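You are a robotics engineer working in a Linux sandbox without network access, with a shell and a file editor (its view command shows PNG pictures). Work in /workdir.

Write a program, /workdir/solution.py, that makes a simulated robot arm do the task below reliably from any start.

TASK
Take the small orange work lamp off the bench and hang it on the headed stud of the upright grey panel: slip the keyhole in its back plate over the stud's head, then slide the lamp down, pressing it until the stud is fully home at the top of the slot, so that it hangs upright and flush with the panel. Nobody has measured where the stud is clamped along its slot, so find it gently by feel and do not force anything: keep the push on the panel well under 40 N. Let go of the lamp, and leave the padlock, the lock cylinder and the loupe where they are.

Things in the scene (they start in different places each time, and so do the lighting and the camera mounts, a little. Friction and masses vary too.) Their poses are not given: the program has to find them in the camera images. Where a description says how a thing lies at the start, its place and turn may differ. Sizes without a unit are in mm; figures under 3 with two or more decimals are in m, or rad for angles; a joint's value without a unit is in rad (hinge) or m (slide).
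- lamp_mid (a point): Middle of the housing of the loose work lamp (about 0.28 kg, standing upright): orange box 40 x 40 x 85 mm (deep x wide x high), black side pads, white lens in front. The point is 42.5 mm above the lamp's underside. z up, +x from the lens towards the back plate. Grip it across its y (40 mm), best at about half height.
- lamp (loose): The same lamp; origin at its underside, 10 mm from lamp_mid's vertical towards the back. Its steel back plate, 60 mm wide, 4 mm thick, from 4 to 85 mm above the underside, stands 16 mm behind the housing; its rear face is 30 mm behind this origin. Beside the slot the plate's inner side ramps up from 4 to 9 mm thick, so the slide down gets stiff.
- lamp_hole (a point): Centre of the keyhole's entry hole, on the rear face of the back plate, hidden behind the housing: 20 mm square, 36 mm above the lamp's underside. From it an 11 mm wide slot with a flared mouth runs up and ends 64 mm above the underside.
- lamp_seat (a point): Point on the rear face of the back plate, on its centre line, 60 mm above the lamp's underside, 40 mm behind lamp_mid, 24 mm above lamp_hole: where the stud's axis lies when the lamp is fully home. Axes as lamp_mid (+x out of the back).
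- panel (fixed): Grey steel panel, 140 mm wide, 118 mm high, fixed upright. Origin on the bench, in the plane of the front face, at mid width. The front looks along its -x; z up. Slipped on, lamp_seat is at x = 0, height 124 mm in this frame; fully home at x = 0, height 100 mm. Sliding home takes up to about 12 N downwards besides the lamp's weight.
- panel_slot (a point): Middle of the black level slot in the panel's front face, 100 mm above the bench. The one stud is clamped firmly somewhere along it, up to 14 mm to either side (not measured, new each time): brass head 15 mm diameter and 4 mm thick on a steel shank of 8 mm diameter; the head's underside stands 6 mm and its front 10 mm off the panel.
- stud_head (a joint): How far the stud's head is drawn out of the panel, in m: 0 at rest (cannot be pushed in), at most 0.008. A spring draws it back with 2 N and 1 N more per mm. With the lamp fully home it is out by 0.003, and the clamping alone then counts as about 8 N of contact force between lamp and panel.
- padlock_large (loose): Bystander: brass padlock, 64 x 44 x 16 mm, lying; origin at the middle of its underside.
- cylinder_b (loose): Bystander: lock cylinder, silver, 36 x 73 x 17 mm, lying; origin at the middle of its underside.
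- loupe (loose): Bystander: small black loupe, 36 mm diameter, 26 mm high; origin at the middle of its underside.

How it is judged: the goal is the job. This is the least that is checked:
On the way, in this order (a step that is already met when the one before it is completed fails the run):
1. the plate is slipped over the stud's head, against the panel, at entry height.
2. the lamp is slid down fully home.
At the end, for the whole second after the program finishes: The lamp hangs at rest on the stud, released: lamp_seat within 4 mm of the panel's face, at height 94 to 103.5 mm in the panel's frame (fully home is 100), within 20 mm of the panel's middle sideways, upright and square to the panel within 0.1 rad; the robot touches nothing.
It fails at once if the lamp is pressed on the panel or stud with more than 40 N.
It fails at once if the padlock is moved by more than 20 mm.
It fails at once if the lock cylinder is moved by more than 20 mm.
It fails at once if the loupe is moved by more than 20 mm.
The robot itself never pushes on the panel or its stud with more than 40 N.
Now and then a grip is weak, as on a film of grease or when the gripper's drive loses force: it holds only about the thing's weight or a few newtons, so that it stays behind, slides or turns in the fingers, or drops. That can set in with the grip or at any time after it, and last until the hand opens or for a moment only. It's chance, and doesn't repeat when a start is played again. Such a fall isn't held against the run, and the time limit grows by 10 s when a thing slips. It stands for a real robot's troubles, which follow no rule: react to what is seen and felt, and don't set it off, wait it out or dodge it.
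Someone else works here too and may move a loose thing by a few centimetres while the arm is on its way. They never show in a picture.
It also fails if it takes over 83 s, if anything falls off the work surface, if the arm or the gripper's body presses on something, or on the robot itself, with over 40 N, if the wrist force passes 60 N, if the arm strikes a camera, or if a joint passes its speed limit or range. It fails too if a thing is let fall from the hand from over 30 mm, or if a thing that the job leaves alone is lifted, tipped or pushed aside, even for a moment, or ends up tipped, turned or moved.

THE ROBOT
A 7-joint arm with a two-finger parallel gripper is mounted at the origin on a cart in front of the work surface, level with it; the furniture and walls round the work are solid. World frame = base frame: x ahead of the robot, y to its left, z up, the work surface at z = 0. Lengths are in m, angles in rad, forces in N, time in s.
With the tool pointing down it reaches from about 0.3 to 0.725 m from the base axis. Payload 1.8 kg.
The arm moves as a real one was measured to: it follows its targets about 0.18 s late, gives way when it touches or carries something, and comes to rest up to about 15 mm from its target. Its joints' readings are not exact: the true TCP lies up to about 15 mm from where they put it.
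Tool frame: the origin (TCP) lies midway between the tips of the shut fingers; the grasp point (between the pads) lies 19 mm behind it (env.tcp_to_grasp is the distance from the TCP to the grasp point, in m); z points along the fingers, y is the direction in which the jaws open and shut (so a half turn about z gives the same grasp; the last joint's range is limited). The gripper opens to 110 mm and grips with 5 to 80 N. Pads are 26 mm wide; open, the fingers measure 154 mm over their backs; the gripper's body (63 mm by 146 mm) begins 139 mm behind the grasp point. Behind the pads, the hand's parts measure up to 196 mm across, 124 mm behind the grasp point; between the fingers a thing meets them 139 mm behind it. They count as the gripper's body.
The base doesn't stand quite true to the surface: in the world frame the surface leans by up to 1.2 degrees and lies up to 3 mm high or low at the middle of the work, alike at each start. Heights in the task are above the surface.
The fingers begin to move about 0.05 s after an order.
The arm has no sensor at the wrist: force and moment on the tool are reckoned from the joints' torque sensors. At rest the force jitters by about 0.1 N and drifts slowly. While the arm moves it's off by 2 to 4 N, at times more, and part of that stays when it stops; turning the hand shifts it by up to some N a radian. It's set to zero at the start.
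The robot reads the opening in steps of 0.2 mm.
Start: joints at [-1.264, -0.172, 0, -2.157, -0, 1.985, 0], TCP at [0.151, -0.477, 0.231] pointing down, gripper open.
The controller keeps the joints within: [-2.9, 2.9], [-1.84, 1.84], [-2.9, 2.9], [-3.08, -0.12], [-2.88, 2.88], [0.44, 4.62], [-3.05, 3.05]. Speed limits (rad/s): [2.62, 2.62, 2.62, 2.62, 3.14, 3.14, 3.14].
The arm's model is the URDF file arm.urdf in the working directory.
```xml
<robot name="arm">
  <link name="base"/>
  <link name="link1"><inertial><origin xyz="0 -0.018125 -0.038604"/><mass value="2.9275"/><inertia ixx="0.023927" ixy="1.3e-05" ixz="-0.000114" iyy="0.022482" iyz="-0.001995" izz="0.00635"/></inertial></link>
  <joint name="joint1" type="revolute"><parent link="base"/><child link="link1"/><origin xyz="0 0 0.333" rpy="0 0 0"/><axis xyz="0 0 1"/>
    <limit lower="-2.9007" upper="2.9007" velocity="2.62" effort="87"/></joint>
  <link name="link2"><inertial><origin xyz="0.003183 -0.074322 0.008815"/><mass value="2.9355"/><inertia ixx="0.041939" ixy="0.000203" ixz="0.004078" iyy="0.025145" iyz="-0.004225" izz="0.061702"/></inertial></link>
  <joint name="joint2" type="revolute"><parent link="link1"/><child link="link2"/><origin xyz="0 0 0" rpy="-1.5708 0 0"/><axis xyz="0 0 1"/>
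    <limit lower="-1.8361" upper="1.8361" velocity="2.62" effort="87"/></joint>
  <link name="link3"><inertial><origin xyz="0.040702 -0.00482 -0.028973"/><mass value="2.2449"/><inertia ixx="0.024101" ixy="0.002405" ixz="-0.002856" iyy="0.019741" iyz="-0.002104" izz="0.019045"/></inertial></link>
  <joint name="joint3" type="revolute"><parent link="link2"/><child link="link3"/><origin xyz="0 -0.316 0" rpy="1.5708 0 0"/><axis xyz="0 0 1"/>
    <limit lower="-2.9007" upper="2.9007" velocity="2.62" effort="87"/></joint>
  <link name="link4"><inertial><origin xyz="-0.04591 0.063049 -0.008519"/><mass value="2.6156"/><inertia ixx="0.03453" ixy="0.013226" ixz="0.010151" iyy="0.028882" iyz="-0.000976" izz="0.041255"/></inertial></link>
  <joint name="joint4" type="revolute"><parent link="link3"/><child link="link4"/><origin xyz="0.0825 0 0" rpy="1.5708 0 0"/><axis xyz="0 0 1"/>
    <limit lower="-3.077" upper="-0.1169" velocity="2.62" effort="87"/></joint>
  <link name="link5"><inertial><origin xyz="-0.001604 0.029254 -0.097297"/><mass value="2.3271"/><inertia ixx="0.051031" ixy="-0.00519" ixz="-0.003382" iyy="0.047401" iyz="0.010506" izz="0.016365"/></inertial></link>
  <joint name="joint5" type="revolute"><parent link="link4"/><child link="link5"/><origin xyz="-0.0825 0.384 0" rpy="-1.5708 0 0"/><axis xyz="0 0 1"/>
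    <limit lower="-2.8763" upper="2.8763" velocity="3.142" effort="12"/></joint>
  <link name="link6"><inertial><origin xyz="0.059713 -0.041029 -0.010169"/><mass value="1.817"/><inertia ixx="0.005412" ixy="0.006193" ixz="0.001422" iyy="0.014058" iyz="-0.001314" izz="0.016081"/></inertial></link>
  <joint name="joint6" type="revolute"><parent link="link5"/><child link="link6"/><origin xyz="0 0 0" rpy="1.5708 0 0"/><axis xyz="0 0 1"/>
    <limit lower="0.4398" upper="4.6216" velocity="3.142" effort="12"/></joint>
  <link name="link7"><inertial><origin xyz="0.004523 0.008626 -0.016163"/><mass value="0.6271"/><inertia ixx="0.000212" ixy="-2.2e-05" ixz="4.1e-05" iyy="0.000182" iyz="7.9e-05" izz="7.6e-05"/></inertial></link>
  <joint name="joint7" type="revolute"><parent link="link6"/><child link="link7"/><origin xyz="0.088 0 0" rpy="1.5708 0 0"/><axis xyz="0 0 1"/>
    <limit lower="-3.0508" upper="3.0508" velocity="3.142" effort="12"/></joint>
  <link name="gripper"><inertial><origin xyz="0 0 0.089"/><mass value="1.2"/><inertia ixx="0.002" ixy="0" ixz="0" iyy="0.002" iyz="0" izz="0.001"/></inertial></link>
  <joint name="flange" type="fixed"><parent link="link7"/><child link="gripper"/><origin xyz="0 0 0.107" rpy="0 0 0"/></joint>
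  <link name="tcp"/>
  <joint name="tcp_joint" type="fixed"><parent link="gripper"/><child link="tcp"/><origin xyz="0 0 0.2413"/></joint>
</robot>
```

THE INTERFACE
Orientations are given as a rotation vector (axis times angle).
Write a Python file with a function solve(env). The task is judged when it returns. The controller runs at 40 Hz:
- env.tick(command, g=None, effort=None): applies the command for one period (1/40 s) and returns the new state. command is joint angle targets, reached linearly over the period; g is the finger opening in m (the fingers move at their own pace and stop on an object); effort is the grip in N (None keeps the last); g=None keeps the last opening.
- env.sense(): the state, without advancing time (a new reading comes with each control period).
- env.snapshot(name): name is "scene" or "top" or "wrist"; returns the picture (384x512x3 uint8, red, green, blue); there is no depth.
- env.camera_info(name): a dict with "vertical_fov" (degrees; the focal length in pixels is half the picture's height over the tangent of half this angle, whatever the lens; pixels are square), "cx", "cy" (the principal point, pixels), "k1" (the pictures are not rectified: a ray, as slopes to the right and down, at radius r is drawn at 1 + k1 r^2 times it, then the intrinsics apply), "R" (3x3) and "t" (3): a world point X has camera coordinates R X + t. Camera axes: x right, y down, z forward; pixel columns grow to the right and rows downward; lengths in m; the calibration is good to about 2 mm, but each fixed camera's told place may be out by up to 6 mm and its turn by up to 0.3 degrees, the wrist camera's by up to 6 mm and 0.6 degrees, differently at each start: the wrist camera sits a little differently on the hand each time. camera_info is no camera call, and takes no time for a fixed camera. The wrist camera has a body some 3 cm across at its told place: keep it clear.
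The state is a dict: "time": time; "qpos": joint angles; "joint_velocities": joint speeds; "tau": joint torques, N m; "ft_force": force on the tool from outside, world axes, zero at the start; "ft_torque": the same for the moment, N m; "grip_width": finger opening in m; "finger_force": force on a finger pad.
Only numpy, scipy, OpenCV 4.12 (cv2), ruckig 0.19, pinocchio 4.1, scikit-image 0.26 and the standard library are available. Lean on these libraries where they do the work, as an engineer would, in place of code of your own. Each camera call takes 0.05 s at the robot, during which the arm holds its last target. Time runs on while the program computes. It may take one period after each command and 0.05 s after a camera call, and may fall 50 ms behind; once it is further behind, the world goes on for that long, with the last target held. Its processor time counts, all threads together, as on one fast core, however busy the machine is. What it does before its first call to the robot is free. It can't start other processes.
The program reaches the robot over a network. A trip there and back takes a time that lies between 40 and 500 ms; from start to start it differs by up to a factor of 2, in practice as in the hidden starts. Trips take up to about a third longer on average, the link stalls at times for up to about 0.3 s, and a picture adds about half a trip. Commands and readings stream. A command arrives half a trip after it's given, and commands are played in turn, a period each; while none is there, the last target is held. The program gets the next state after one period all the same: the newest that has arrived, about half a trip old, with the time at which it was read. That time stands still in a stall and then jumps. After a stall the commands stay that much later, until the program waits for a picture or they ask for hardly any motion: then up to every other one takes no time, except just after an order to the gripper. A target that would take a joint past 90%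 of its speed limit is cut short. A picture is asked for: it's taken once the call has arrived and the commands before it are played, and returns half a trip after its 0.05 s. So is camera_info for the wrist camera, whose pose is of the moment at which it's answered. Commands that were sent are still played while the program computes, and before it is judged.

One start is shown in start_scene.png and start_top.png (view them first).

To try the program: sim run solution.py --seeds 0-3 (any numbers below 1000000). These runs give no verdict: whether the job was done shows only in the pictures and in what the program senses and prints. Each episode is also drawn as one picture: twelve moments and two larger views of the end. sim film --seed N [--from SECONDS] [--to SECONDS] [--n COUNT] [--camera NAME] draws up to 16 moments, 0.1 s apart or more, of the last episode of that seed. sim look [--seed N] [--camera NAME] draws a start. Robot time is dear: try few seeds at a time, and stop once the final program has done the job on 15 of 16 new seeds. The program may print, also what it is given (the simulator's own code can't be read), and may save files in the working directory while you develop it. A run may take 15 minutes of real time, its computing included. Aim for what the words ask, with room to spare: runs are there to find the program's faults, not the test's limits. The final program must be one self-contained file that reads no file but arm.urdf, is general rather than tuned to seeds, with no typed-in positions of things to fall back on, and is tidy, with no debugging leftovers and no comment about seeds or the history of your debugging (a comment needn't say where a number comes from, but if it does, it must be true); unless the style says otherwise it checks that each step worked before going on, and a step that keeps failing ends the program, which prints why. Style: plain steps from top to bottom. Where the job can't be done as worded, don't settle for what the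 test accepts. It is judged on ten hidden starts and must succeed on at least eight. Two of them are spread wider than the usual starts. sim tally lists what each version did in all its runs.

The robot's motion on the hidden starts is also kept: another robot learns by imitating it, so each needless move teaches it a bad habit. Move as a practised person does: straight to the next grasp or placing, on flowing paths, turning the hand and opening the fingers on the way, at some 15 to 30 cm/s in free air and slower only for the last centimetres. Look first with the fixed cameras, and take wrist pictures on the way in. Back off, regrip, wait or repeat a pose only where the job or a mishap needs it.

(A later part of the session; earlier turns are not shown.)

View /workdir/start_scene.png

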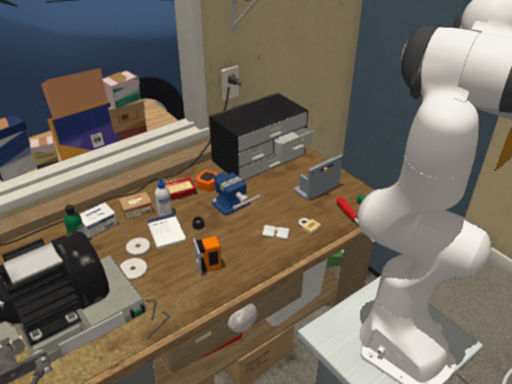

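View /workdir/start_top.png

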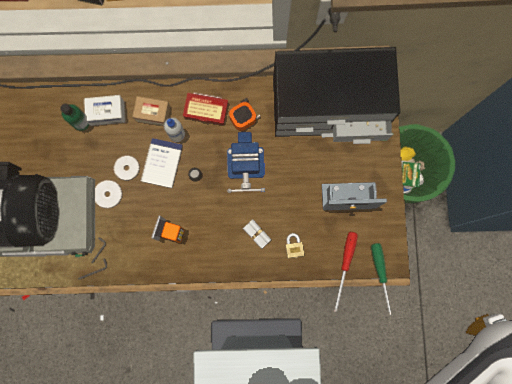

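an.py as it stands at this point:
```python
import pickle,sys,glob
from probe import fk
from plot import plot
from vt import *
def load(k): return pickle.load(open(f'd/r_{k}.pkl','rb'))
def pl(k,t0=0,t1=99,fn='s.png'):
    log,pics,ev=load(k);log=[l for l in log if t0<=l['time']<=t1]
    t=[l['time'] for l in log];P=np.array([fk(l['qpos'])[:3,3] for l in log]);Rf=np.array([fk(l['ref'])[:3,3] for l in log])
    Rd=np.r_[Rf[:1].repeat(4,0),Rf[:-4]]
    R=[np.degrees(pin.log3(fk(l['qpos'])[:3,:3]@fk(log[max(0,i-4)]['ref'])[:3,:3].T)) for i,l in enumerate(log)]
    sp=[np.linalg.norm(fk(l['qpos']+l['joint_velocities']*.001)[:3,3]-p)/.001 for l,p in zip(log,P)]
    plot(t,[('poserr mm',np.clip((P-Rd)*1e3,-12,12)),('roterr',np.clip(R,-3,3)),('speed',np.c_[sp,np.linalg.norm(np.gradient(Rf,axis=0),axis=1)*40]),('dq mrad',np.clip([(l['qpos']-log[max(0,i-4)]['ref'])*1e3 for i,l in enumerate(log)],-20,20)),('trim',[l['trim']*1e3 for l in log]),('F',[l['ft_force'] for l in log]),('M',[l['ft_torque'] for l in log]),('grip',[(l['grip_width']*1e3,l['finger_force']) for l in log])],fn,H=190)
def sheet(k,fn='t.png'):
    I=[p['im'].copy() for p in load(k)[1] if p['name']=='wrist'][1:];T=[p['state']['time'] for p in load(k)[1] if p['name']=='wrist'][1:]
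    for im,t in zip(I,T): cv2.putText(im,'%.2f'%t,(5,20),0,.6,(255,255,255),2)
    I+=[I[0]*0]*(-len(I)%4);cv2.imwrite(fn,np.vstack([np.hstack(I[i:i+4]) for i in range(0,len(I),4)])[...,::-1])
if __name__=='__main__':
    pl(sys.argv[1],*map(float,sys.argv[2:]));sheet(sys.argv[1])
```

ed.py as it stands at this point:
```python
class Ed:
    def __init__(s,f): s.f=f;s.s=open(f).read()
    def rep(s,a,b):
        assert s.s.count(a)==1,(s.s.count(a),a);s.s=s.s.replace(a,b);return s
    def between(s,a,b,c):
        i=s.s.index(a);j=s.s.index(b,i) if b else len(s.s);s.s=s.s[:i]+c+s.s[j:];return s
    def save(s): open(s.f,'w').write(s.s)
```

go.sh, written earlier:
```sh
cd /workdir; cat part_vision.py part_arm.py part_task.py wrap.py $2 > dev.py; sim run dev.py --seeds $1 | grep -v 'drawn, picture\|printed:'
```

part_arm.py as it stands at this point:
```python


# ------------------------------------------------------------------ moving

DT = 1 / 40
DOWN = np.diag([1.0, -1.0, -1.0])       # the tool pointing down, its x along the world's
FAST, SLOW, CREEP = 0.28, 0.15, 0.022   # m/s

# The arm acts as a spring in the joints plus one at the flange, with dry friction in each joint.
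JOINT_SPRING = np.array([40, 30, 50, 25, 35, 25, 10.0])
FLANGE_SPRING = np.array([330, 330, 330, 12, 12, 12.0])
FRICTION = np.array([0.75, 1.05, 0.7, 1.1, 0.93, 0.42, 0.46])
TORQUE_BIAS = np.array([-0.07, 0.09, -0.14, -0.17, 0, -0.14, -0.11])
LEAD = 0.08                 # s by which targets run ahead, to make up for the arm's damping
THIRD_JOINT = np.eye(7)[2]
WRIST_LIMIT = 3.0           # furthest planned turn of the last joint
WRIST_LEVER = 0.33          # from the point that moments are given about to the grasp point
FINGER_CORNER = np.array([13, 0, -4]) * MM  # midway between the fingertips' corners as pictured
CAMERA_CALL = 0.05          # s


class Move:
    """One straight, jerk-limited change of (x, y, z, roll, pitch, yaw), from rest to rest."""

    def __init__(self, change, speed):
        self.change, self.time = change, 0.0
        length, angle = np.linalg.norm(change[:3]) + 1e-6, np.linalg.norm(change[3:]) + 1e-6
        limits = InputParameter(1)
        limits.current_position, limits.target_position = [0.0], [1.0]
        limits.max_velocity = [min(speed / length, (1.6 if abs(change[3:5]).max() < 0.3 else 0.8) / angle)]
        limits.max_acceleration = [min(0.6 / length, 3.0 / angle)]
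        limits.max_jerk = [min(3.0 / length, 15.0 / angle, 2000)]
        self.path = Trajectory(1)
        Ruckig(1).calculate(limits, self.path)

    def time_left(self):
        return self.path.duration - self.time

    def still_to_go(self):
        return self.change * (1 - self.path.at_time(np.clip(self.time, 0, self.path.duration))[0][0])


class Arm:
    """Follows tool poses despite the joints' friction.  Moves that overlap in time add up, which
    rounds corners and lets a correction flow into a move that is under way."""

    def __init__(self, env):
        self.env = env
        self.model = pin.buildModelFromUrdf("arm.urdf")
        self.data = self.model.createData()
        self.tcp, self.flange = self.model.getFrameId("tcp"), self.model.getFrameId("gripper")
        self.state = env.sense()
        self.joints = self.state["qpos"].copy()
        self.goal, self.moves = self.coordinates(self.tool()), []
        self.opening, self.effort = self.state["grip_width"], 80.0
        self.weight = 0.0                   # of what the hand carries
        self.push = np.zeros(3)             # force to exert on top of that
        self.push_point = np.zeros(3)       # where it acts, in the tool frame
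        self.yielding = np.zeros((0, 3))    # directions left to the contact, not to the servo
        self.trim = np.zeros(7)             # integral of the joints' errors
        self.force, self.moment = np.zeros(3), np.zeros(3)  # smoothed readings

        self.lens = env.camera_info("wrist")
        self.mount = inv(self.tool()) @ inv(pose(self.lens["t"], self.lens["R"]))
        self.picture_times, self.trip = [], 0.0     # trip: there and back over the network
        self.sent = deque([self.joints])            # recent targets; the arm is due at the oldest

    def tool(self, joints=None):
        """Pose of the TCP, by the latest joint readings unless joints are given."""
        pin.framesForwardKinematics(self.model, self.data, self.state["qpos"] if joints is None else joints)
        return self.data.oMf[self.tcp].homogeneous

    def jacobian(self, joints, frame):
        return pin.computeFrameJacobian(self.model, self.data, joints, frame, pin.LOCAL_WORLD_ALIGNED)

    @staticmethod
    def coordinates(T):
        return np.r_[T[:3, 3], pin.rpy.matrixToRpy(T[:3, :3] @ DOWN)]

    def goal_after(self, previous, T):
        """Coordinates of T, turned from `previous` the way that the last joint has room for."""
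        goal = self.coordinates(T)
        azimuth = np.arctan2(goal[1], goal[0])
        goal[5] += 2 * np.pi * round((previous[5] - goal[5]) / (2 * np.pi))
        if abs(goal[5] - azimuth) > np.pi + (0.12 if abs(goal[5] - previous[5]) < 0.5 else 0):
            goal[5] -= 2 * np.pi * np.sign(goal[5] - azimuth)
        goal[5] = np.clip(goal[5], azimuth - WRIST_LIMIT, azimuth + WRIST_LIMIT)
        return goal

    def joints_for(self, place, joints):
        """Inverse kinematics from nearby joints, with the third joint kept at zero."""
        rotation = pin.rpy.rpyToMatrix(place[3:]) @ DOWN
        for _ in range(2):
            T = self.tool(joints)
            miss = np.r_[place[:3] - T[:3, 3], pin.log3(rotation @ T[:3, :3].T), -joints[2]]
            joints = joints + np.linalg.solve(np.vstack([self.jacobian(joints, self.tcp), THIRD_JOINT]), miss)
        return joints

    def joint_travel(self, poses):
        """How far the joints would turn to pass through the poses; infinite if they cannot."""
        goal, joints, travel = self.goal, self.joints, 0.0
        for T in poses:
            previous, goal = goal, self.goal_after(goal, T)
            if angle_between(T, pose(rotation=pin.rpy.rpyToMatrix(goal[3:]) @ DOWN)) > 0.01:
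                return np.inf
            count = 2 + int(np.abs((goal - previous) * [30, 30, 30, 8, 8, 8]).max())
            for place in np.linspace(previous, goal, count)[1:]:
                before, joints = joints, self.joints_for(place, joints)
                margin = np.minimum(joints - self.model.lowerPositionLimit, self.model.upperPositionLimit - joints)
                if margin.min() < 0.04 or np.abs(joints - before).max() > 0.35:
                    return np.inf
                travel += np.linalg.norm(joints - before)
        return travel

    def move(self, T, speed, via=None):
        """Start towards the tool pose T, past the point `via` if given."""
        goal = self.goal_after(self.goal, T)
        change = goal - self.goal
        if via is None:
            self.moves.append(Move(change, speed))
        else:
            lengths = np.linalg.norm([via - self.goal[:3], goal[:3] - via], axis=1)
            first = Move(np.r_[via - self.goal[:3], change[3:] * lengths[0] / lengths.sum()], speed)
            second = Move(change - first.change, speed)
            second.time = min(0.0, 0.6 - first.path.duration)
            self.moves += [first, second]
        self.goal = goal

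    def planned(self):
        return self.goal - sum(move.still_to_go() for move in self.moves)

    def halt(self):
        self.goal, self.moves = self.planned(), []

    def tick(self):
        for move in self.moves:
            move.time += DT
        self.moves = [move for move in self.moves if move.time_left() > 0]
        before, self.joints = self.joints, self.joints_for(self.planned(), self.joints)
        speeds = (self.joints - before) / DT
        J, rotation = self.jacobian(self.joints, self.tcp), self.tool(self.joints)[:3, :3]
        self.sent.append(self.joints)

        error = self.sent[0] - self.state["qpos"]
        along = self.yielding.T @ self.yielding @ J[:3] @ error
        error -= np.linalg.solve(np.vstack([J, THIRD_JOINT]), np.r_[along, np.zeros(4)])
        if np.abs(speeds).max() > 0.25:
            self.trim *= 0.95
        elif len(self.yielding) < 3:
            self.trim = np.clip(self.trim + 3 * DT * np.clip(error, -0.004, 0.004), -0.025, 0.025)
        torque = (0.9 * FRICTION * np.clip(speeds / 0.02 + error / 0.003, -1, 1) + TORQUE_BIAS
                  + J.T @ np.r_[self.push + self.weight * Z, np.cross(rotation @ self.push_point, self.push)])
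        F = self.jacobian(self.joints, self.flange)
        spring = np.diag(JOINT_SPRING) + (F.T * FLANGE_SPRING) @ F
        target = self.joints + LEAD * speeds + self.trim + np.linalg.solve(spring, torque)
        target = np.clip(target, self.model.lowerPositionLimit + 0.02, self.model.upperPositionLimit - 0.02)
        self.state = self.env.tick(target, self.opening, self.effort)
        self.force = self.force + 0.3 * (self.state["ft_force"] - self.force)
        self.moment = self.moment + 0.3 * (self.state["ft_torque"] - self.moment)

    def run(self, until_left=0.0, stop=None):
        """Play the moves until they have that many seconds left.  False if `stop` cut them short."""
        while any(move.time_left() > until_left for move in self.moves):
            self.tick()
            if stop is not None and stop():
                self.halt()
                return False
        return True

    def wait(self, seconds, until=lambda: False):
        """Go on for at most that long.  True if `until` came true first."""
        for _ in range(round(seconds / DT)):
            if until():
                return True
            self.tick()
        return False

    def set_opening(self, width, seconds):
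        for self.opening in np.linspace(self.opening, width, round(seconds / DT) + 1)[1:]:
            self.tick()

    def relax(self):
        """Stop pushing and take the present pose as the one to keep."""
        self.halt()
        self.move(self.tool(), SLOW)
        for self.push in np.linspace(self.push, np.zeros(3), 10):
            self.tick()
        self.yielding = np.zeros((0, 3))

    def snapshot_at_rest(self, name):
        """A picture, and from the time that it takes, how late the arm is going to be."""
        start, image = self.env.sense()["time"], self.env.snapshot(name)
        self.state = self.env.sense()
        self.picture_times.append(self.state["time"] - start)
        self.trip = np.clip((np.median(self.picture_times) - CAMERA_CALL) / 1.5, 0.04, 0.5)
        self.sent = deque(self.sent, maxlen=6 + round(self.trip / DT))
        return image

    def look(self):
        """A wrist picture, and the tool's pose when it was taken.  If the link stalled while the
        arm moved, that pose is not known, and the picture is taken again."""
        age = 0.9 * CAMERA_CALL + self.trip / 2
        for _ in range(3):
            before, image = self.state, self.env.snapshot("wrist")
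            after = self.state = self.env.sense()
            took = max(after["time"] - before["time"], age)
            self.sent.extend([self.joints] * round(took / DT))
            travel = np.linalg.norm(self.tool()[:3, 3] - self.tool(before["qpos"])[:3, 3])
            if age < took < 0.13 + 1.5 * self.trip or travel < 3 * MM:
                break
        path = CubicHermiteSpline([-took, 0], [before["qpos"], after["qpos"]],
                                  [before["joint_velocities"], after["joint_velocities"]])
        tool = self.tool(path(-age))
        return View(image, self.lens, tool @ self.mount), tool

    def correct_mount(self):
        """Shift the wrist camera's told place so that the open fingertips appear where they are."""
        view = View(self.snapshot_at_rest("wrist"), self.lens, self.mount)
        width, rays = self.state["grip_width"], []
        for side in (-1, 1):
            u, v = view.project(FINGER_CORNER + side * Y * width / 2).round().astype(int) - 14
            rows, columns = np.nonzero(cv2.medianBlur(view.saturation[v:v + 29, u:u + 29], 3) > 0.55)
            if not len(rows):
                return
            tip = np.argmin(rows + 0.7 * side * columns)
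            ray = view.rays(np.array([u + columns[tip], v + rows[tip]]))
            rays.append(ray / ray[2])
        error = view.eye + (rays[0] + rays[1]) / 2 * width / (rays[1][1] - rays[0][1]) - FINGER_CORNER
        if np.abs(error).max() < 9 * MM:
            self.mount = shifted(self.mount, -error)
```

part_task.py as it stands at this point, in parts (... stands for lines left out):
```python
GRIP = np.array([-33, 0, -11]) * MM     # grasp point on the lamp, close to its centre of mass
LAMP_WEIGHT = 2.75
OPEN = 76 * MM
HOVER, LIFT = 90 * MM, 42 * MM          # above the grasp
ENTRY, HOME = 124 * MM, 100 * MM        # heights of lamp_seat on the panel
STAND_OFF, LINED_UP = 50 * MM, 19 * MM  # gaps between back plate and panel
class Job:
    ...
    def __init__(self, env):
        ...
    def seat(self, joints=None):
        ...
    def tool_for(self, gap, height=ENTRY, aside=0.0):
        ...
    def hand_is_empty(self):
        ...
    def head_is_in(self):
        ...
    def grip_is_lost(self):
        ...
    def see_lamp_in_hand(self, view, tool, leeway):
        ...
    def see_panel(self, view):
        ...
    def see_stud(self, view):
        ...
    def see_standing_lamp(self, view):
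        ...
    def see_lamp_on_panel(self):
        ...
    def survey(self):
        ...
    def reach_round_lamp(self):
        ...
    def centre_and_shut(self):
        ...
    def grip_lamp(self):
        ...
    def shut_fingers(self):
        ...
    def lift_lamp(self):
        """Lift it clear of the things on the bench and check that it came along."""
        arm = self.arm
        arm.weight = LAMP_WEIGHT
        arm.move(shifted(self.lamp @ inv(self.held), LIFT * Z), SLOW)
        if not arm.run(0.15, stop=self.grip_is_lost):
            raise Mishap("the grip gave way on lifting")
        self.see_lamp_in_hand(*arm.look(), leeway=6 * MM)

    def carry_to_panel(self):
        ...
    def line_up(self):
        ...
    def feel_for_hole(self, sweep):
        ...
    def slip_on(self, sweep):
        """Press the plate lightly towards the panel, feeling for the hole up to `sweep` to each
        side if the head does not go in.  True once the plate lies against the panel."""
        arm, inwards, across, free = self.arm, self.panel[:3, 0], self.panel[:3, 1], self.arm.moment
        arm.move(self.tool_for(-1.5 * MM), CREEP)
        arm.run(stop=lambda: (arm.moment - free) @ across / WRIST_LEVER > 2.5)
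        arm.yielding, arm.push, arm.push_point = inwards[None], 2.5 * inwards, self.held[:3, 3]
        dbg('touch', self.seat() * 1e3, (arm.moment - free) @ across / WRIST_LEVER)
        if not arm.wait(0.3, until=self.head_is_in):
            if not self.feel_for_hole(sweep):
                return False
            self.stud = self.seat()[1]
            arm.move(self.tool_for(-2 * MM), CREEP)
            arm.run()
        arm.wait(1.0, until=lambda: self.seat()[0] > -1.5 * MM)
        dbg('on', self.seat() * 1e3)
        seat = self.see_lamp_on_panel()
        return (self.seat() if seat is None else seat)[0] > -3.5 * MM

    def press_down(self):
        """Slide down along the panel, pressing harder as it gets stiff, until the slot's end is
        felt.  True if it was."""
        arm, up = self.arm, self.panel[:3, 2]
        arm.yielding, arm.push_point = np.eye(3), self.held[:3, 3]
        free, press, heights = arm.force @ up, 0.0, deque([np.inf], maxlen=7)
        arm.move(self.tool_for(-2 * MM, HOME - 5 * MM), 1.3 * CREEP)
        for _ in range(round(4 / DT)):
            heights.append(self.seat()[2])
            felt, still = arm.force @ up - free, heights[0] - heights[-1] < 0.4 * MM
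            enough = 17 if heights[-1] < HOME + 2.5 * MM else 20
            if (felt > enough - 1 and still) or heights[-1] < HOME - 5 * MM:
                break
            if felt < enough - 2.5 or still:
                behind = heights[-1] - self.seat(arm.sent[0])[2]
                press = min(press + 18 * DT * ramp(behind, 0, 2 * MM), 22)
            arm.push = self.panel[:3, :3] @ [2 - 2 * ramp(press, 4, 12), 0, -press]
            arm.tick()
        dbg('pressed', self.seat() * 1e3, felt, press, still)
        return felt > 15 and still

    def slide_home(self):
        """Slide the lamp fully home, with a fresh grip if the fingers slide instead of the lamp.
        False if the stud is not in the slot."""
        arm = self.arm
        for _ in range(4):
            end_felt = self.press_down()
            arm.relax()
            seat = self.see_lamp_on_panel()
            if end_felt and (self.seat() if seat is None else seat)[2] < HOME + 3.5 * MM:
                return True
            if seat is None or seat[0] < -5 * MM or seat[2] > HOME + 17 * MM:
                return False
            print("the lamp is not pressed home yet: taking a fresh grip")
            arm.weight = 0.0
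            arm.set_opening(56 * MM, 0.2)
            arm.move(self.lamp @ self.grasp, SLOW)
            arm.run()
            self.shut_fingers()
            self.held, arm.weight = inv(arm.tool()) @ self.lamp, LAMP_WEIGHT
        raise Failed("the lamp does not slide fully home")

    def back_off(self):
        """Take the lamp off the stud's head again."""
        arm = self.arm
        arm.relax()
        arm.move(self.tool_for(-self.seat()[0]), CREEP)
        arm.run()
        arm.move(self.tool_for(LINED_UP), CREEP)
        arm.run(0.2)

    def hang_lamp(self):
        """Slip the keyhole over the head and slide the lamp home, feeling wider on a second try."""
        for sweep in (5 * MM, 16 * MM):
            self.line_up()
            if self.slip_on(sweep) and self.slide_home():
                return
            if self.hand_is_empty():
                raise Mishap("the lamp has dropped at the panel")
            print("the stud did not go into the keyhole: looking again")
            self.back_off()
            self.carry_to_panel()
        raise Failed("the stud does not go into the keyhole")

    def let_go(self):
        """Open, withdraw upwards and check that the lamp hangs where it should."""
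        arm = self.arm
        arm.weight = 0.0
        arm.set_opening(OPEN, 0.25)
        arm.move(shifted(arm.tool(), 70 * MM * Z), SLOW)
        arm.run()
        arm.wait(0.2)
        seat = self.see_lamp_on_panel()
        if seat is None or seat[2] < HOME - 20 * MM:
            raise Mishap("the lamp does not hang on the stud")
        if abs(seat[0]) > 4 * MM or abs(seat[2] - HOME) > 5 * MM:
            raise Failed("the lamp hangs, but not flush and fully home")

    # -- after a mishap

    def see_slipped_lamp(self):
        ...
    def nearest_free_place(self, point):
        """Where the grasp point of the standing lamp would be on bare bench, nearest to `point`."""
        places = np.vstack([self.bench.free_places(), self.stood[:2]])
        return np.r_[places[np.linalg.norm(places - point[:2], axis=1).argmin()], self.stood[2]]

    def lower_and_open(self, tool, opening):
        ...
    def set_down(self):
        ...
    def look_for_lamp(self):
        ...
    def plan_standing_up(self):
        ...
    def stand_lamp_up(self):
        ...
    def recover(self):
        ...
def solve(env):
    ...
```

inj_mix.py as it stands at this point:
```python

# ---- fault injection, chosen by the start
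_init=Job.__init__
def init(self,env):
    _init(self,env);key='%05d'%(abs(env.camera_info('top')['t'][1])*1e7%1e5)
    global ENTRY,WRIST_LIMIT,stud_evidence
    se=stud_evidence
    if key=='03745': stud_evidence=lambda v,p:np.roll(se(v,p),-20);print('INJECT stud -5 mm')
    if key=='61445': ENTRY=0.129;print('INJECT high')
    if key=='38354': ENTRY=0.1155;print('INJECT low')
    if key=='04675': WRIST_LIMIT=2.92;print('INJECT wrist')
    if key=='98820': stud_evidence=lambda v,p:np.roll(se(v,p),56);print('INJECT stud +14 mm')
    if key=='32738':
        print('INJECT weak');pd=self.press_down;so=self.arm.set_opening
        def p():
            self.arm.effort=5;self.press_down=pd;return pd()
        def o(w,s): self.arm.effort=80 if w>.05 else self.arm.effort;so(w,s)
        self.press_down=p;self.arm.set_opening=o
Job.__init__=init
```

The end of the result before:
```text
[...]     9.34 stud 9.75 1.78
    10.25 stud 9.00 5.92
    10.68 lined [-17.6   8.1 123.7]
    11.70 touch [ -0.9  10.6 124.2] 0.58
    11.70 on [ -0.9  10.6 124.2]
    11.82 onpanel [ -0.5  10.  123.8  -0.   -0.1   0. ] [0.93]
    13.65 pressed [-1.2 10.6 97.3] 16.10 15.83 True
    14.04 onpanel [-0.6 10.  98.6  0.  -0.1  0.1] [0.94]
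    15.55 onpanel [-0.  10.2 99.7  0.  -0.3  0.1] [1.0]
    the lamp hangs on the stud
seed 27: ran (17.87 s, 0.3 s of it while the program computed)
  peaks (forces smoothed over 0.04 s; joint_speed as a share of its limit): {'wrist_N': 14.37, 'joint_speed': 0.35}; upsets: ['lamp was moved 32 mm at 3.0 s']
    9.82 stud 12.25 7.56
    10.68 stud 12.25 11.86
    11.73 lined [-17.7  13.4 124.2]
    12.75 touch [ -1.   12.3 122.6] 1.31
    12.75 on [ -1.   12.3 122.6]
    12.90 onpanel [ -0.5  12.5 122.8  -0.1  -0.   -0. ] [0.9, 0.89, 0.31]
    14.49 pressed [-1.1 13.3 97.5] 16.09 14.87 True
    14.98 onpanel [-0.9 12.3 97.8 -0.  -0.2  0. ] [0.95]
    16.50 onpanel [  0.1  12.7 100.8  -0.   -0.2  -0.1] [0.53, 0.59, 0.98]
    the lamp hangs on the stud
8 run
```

```bash
cd /workdir; k=$(python3 - <<'E'
from an import *
import os
for f in sorted(glob.glob('d/r_*'),key=os.path.getmtime)[-8:]:
    if load(f[4:9])[0][-1]['time']>35: print(f[4:9])
E
); echo $k; python3 an.py $k 11 22
```

View /workdir/t.png

View /workdir/s.png

```text
46341
```

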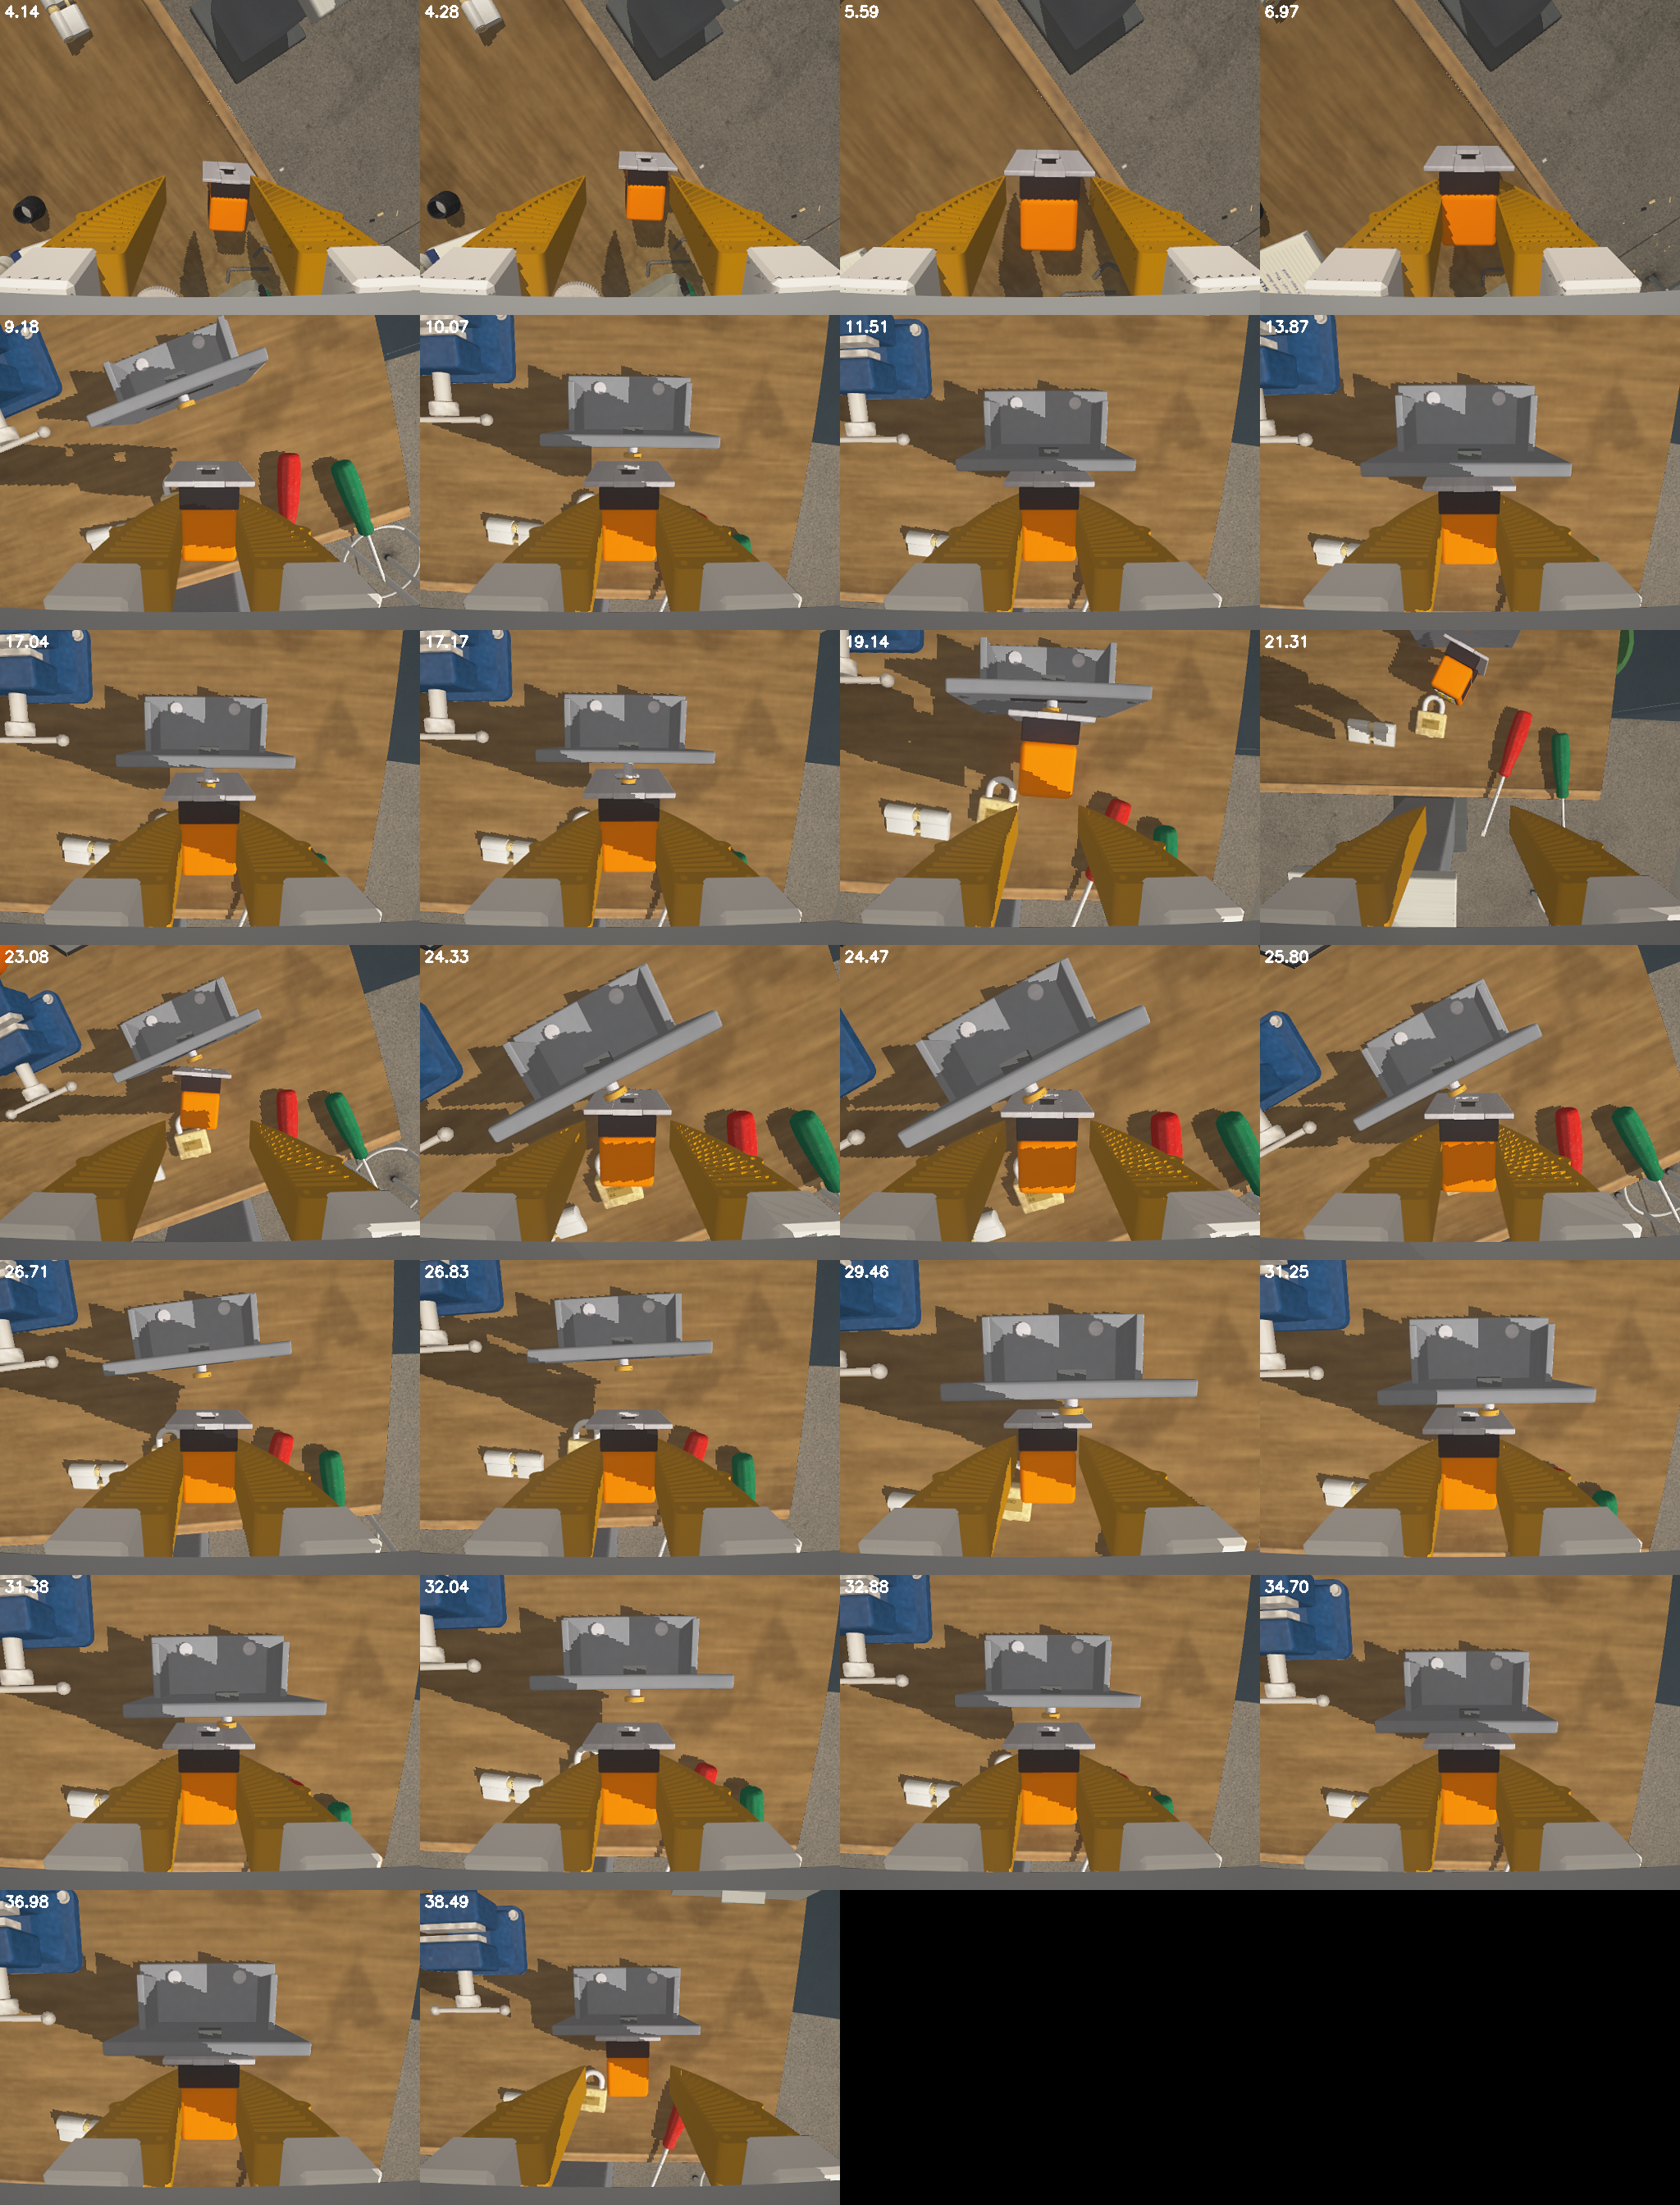

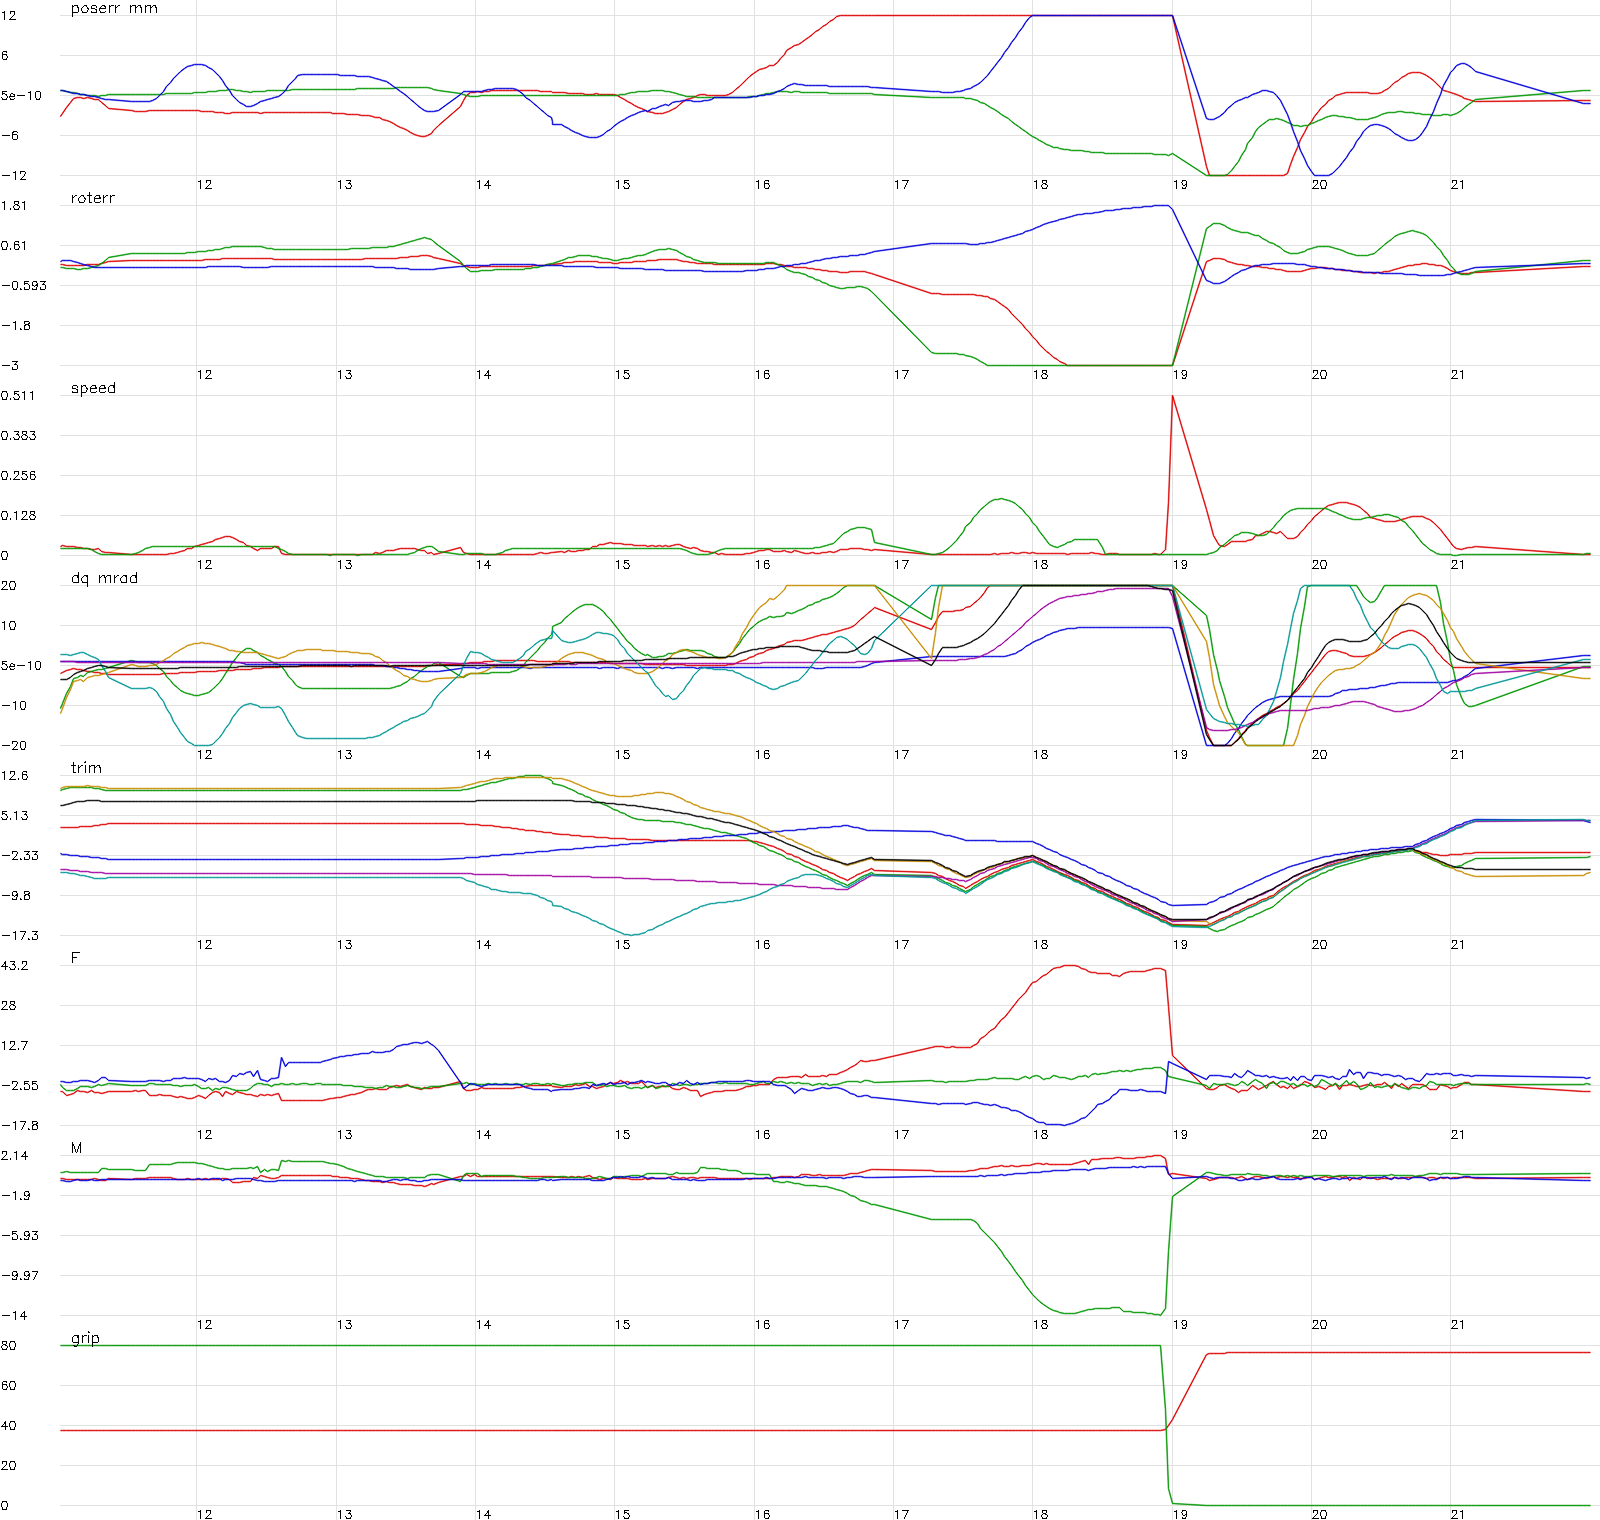

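```bash
cd /workdir; export OMP_NUM_THREADS=1 OPENBLAS_NUM_THREADS=1; python3 - <<'E'
from ed import Ed
e=Ed('part_arm.py')
e.rep('''            self.tick()
            if stop is not None''','''            self.tick()
            if np.linalg.norm(self.force) > FORCE_LIMIT:
                self.relax()
                raise Failed("the arm met an unexpected force")
            if stop is not None''')
e.rep("WRIST_LEVER =","FORCE_LIMIT = 30.0          # N at which any move is given up\nWRIST_LEVER =")
e.save()
e=Ed('part_task.py')
e.between("    def press_down","    def slide_home",'''    def press_down(self):
        """Slide down along the panel, pressing harder as it gets stiff, until the slot's end is
        felt.  The push inwards grows too, or the lamp would tip away.  True if the end was felt."""
        arm, up = self.arm, self.panel[:3, 2]
        arm.yielding, arm.push_point = np.eye(3), apply(self.held, GRIP / 2)
        free, press, heights = arm.force @ up, 0.0, deque([np.inf], maxlen=7)
        arm.move(self.tool_for(-2 * MM, HOME - 5 * MM), 1.3 * CREEP)
        for _ in range(round(4 / DT)):
            height = self.seat()[2]
            heights.append(height)
            felt, still = arm.force @ up - free, heights[0] - height < 0.4 * MM
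            enough = 14 + 6 * ramp(height, HOME - 1 * MM, HOME + 3 * MM)
            if felt > enough and still or height < HOME - 6 * MM:
                break
            if felt < enough - 1.5 or still:
                behind = height - self.seat(arm.sent[0])[2]
                press = min(press + 18 * DT * ramp(behind, 0, 2 * MM), 22)
            arm.push = self.panel[:3, :3] @ [2 + 0.12 * press, 0, -press]
            arm.tick()
        dbg('pressed', self.seat() * 1e3, felt, press, still, (arm.force - self.f0) @ self.panel[:3, :3])
        return felt > 14 and still

''')
e.rep("        arm.move(self.tool_for(-1.5 * MM), CREEP)\n","        dbg('f0', setattr(self, 'f0', arm.force))\n        arm.move(self.tool_for(-1.5 * MM), CREEP)\n")
e.rep("seat[0] < -5 * MM or","seat[0] < -8.5 * MM or")
e.between("    def back_off","    def let_go",'''    def back_off(self):
        """Take the lamp away from the stud.  False if the stud turns out to hold it."""
        arm = self.arm
        arm.relax()
        free = arm.force
        pulling = lambda: np.linalg.norm(arm.force - free) > 16 or (arm.force - free) @ self.panel[:3, 0] > 7
        for gap in (-self.seat()[0], LINED_UP + 6 * MM):
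            arm.move(self.tool_for(gap), CREEP)
            if not arm.run(stop=pulling):
                break
        if arm.wait(0.4, until=pulling) or self.seat()[0] > -LINED_UP:
            arm.move(self.tool_for(0, self.seat()[2]), CREEP)
            arm.run()
            return False
        return True

    def hang_lamp(self):
        """Slip the keyhole over the head and slide the lamp home, feeling wider on later tries."""
        off_the_stud = True
        for sweep in (5 * MM, 16 * MM, 16 * MM):
            if off_the_stud:
                self.line_up()
            if (not off_the_stud or self.slip_on(sweep)) and self.slide_home():
                return
            if self.hand_is_empty():
                raise Mishap("the lamp has dropped at the panel")
            print("the stud is not in the slot: backing off to look again")
            off_the_stud = self.back_off()
            if off_the_stud:
                self.carry_to_panel()
        raise Failed("the stud does not go into the keyhole")

''')
e.rep('''        arm.move(shifted(self.lamp @ inv(self.held), LIFT * Z), SLOW)
''','''        tool = self.lamp @ inv(self.held)
        outline = apply(inv(self.panel) @ self.lamp, LAMP.edge_points)
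        under_stud = outline[(np.abs(outline[:, 1]) < 25 * MM) & (np.abs(outline[:, 0]) < 15 * MM), 0]
        if len(under_stud):     # a dropped lamp may stand there
            tool = shifted(tool, 4 * MM * Z - (under_stud.max() + 16 * MM) * self.panel[:3, 0])
            arm.move(tool, SLOW)
            arm.run(0.1)
        arm.move(shifted(tool, LIFT * Z), SLOW)
''')
e.rep('''        places = np.vstack([self.bench.free_places(), self.stood[:2]])
''','''        places = self.bench.free_places()
        if self.bench.clearance_at(self.stood) > 0.06 or not len(places):
            places = np.vstack([places, self.stood[:2]])
''')
e.save()
E
cat > inj_mix.py <<'E'

_init=Job.__init__
def init(self,env):
    _init(self,env);key='%05d'%(abs(env.camera_info('top')['t'][1])*1e7%1e5);t=env.tick
    def loosen(until_open=True,n=10**6,g0=.0402):
        st=[n]
        def tick(q,g=None,e=None):
            if g>.05: st[0]=0
            st[0]-=1
            return t(q,g0 if st[0]>0 else g,e)
        env.tick=tick
    def before(name,f):
        o=getattr(self,name)
        def w(*a): setattr(self,name,o);f();return o(*a)
        setattr(self,name,w)
    if key=='03745': print('INJECT loose at slide');before('press_down',loosen)
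    if key=='61445':
        print('INJECT false not-in-slot');sh=self.slide_home
        def s():
            self.slide_home=sh;self.press_down();self.arm.relax();self.held=shifted(self.held,-.008*Z);return False
        self.slide_home=s
    if key=='38354': print('INJECT loose at slip-on');before('slip_on',lambda:loosen(g0=.0396))
    if key=='04675': print('INJECT loose at lift');before('lift_lamp',loosen)
Job.__init__=init
E
F='inhand\|panel \[.*0\.[0-9][0-9]$\|lamp \[\|closed\|rough\| f0 \|lined\| on \[\|stud -\?[0-9]'
bash go.sh 20,24 | grep -v "$F"; bash go.sh 0-3 inj_mix.py | grep -v "$F"
```

```text
seed 20: ran (16.68 s, 0.26 s of it while the program computed)
  peaks (forces smoothed over 0.04 s; joint_speed as a share of its limit): {'wrist_N': 17.35, 'joint_speed': 0.59}; upsets: ['lamp was moved 26 mm at 3.3 s']
    key 46341
    11.40 touch [ -1.   -2.5 123. ] 1.46
    11.54 onpanel [ -0.3  -2.3 122.9  -0.1  -0.1  -0.1] [0.96]
    13.44 pressed [-0.9 -1.3 97.5] 14.25 17.26 True [-7.5  0.5 15.9]
    13.82 onpanel [-0.8 -1.7 97.9 -0.  -0.1  0. ] [0.93]
    15.36 onpanel [-0.  -1.7 99.5 -0.  -0.3  0.2] [0.39, 0.94]
    the lamp hangs on the stud
seed 24: ran (16.61 s, 0.3 s of it while the program computed)
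  peaks (forces smoothed over 0.04 s; joint_speed as a share of its limit): {'wrist_N': 16.12, 'joint_speed': 0.33}; upsets: ['lamp was moved 35 mm at 3.3 s']
    key 10720
    11.34 touch [ -0.8   2.6 123.7] 0.89
    11.49 onpanel [ -0.4   2.9 123.8   0.   -0.1   0.1] [0.95]
    13.30 pressed [-1.1  2.7 97.8] 14.29 15.44 True [-3.6  0.2 15. ]
    13.70 onpanel [-0.4  2.4 98.7  0.  -0.3  0.1] [0.95]
    15.23 onpanel [ -0.    2.1 100.3  -0.   -0.2  -0. ] [0.53, 0.99]
    the lamp hangs on the stud
2 run
seed 0: ran (19.58 s, 0.25 s of it while the program computed)
  peaks (forces smoothed over 0.04 s; joint_speed as a share of its limit): {'wrist_N': 17.76, 'joint_speed': 0.35}
    key 03745
    INJECT loose at slide
    12.39 touch [ -0.8   8.  123.4] 0.11
    12.54 onpanel [ -0.5   8.2 123.3  -0.   -0.1   0. ] [0.94]
    13.53 pressed [ 3.7  8.3 93.7] 3.25 7.94 False [-0.2  0.1  4.5]
    13.93 onpanel [-0.2  7.8 99.8  0.  -0.4  0.2] [0.93]
    the lamp is not pressed home yet: taking a fresh grip
    16.27 pressed [-0.4  7.8 98.9] 14.01 16.49 True [-2.7  0.3 16.2]
    16.73 onpanel [-0.6  7.2 98.5  0.  -0.1  0. ] [0.93]
    18.25 onpanel [-0.1  7.5 99.6  0.  -0.3 -0.1] [0.99]
    the lamp hangs on the stud
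seed 1: ran (33.04 s, 0.41 s of it while the program computed)
  peaks (forces smoothed over 0.04 s; joint_speed as a share of its limit): {'wrist_N': 15.82, 'joint_speed': 0.55}
    key 61445
    INJECT false not-in-slot
    11.57 touch [ -0.7  -4.4 123.4] 1.31
    11.72 onpanel [ -0.4  -4.5 123.1  -0.   -0.    0.1] [0.94]
    13.45 pressed [-0.7 -4.3 97.7] 14.05 14.51 True [-5.4 -0.8 13.2]
    the stud is not in the slot: backing off to look again
    the lamp has slipped in the fingers
    17.39 slipped [ 33.6   0.2 -28.4   0.2   0.   -0. ] 0.97
    17.50 setdown [ 462.  -285.7  121.8   -0.7    0.4   12.9] [407.2 102.4  61.4   0.   -0.   12.9] [374.4  95.   33.   -0.2   0.   12.9]
    27.64 touch [ -1.5  -4.7 123.8] -0.06
    27.94 onpanel [ -0.3  -4.5 122.6  -0.   -0.    0.1] [0.94]
    29.71 pressed [-1.2 -3.3 98. ] 14.14 15.03 True [-3.8  2.8 14.9]
    30.12 onpanel [-0.5 -3.9 98.9  0.  -0.3  0.1] [0.97]
    31.64 onpanel [  0.   -4.  101.1   0.   -0.2   0.1] [1.0]
    the lamp hangs on the stud
seed 2: ran (19.47 s, 0.25 s of it while the program computed)
  peaks (forces smoothed over 0.04 s; joint_speed as a share of its limit): {'wrist_N': 15.49, 'joint_speed': 0.55}; upsets: ['lamp was moved 19 mm at 3.4 s']
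    key 38354
    INJECT loose at slip-on
    11.40 touch [ -0.8   3.  123.5] 0.94
    11.53 onpanel [ -0.4   3.1 123.9  -0.   -0.1  -0.1] [1.0]
    13.61 pressed [-1.5  4.  93.6] 13.80 17.79 False [-2.7 -1.7 16.2]
    13.98 onpanel [-1.9  3.3 98.4 -0.  -0.6 -0.2] [0.99]
    the lamp is not pressed home yet: taking a fresh grip
    16.13 pressed [-2.2  3.2 97.7] 14.13 17.74 True [-4.9  1.5 16.9]
    16.52 onpanel [-0.6  3.4 98.8 -0.  -0.1 -0.2] [0.93]
    18.15 onpanel [  0.1   3.6 101.   -0.   -0.3  -0.2] [0.99]
    the lamp hangs on the stud
seed 3: ran (22.9 s, 0.78 s of it while the program computed)
  peaks (forces smoothed over 0.04 s; joint_speed as a share of its limit): {'wrist_N': 4.07, 'joint_speed': 0.37}; upsets: ['lamp was moved 25 mm at 3.2 s']
    key 04675
    INJECT loose at lift
    the grip gave way on lifting
    8.41 slipped [ 33.2   0.1 -28.6   0.   -0.   -0.3] 1.00
    8.54 setdown [ 423.9  289.4   73.5    0.6    0.6 -159.9] [ 424.   288.7   62.5    0.     0.  -159.9] [ 455.3  299.8   33.8   -0.    -0.  -160.2]
    the grip gave way on lifting
    10.67 slipped [ 33.4   0.4 -28.9   0.3  -0.2  -0. ] 1.00
    10.78 setdown [ 423.8  289.7   66.8    0.7    0.7 -159.4] [ 424.1  288.4   62.3    0.     0.  -159.4] [ 455.4  299.9   33.3   -0.3   -0.2 -159.4]
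    the grip gave way on lifting
    12.94 slipped [ 33.4   0.1 -29.6   0.2  -0.4  -0.4] 1.00
    13.05 setdown [ 423.2  290.4   66.6    0.6    0.8 -158.7] [ 422.7  288.7   62.2    0.     0.  -158.7] [ 453.7  300.4   32.4   -0.2   -0.4 -159.1]
    the grip gave way on lifting
    15.16 slipped [ 34.3   0.4 -28.6   0.2  -0.2   0. ] 0.99
    15.26 setdown [ 423.1  290.3   66.3    0.7    0.7 -159.1] [ 422.5  289.3   62.5    0.     0.  -159.1] [ 454.5  301.3   33.8   -0.2   -0.2 -159.1]
    the grip gave way on lifting
    17.27 slipped [ 34.6   0.2 -29.    0.3  -0.3  -0.3] 1.00
    17.38 setdown [ 422.2  291.    65.     0.7    0.7 -158.6] [ 422.4  289.6   62.3    0.     0.  -158.6] [ 454.6  302.    33.1   -0.3   -0.3 -158.8]
    the grip gave way on lifting
    19.47 slipped [ 34.5   0.2 -28.9   0.2  -0.3  -0.3] 0.99
    19.57 setdown [ 422.   291.4   66.2    0.8    0.8 -158.5] [ 421.9  290.1   62.4    0.     0.  -158.5] [ 454.   302.4   33.2   -0.2   -0.3 -158.8]
    the grip gave way on lifting
    stopped: too many mishaps
4 run
```

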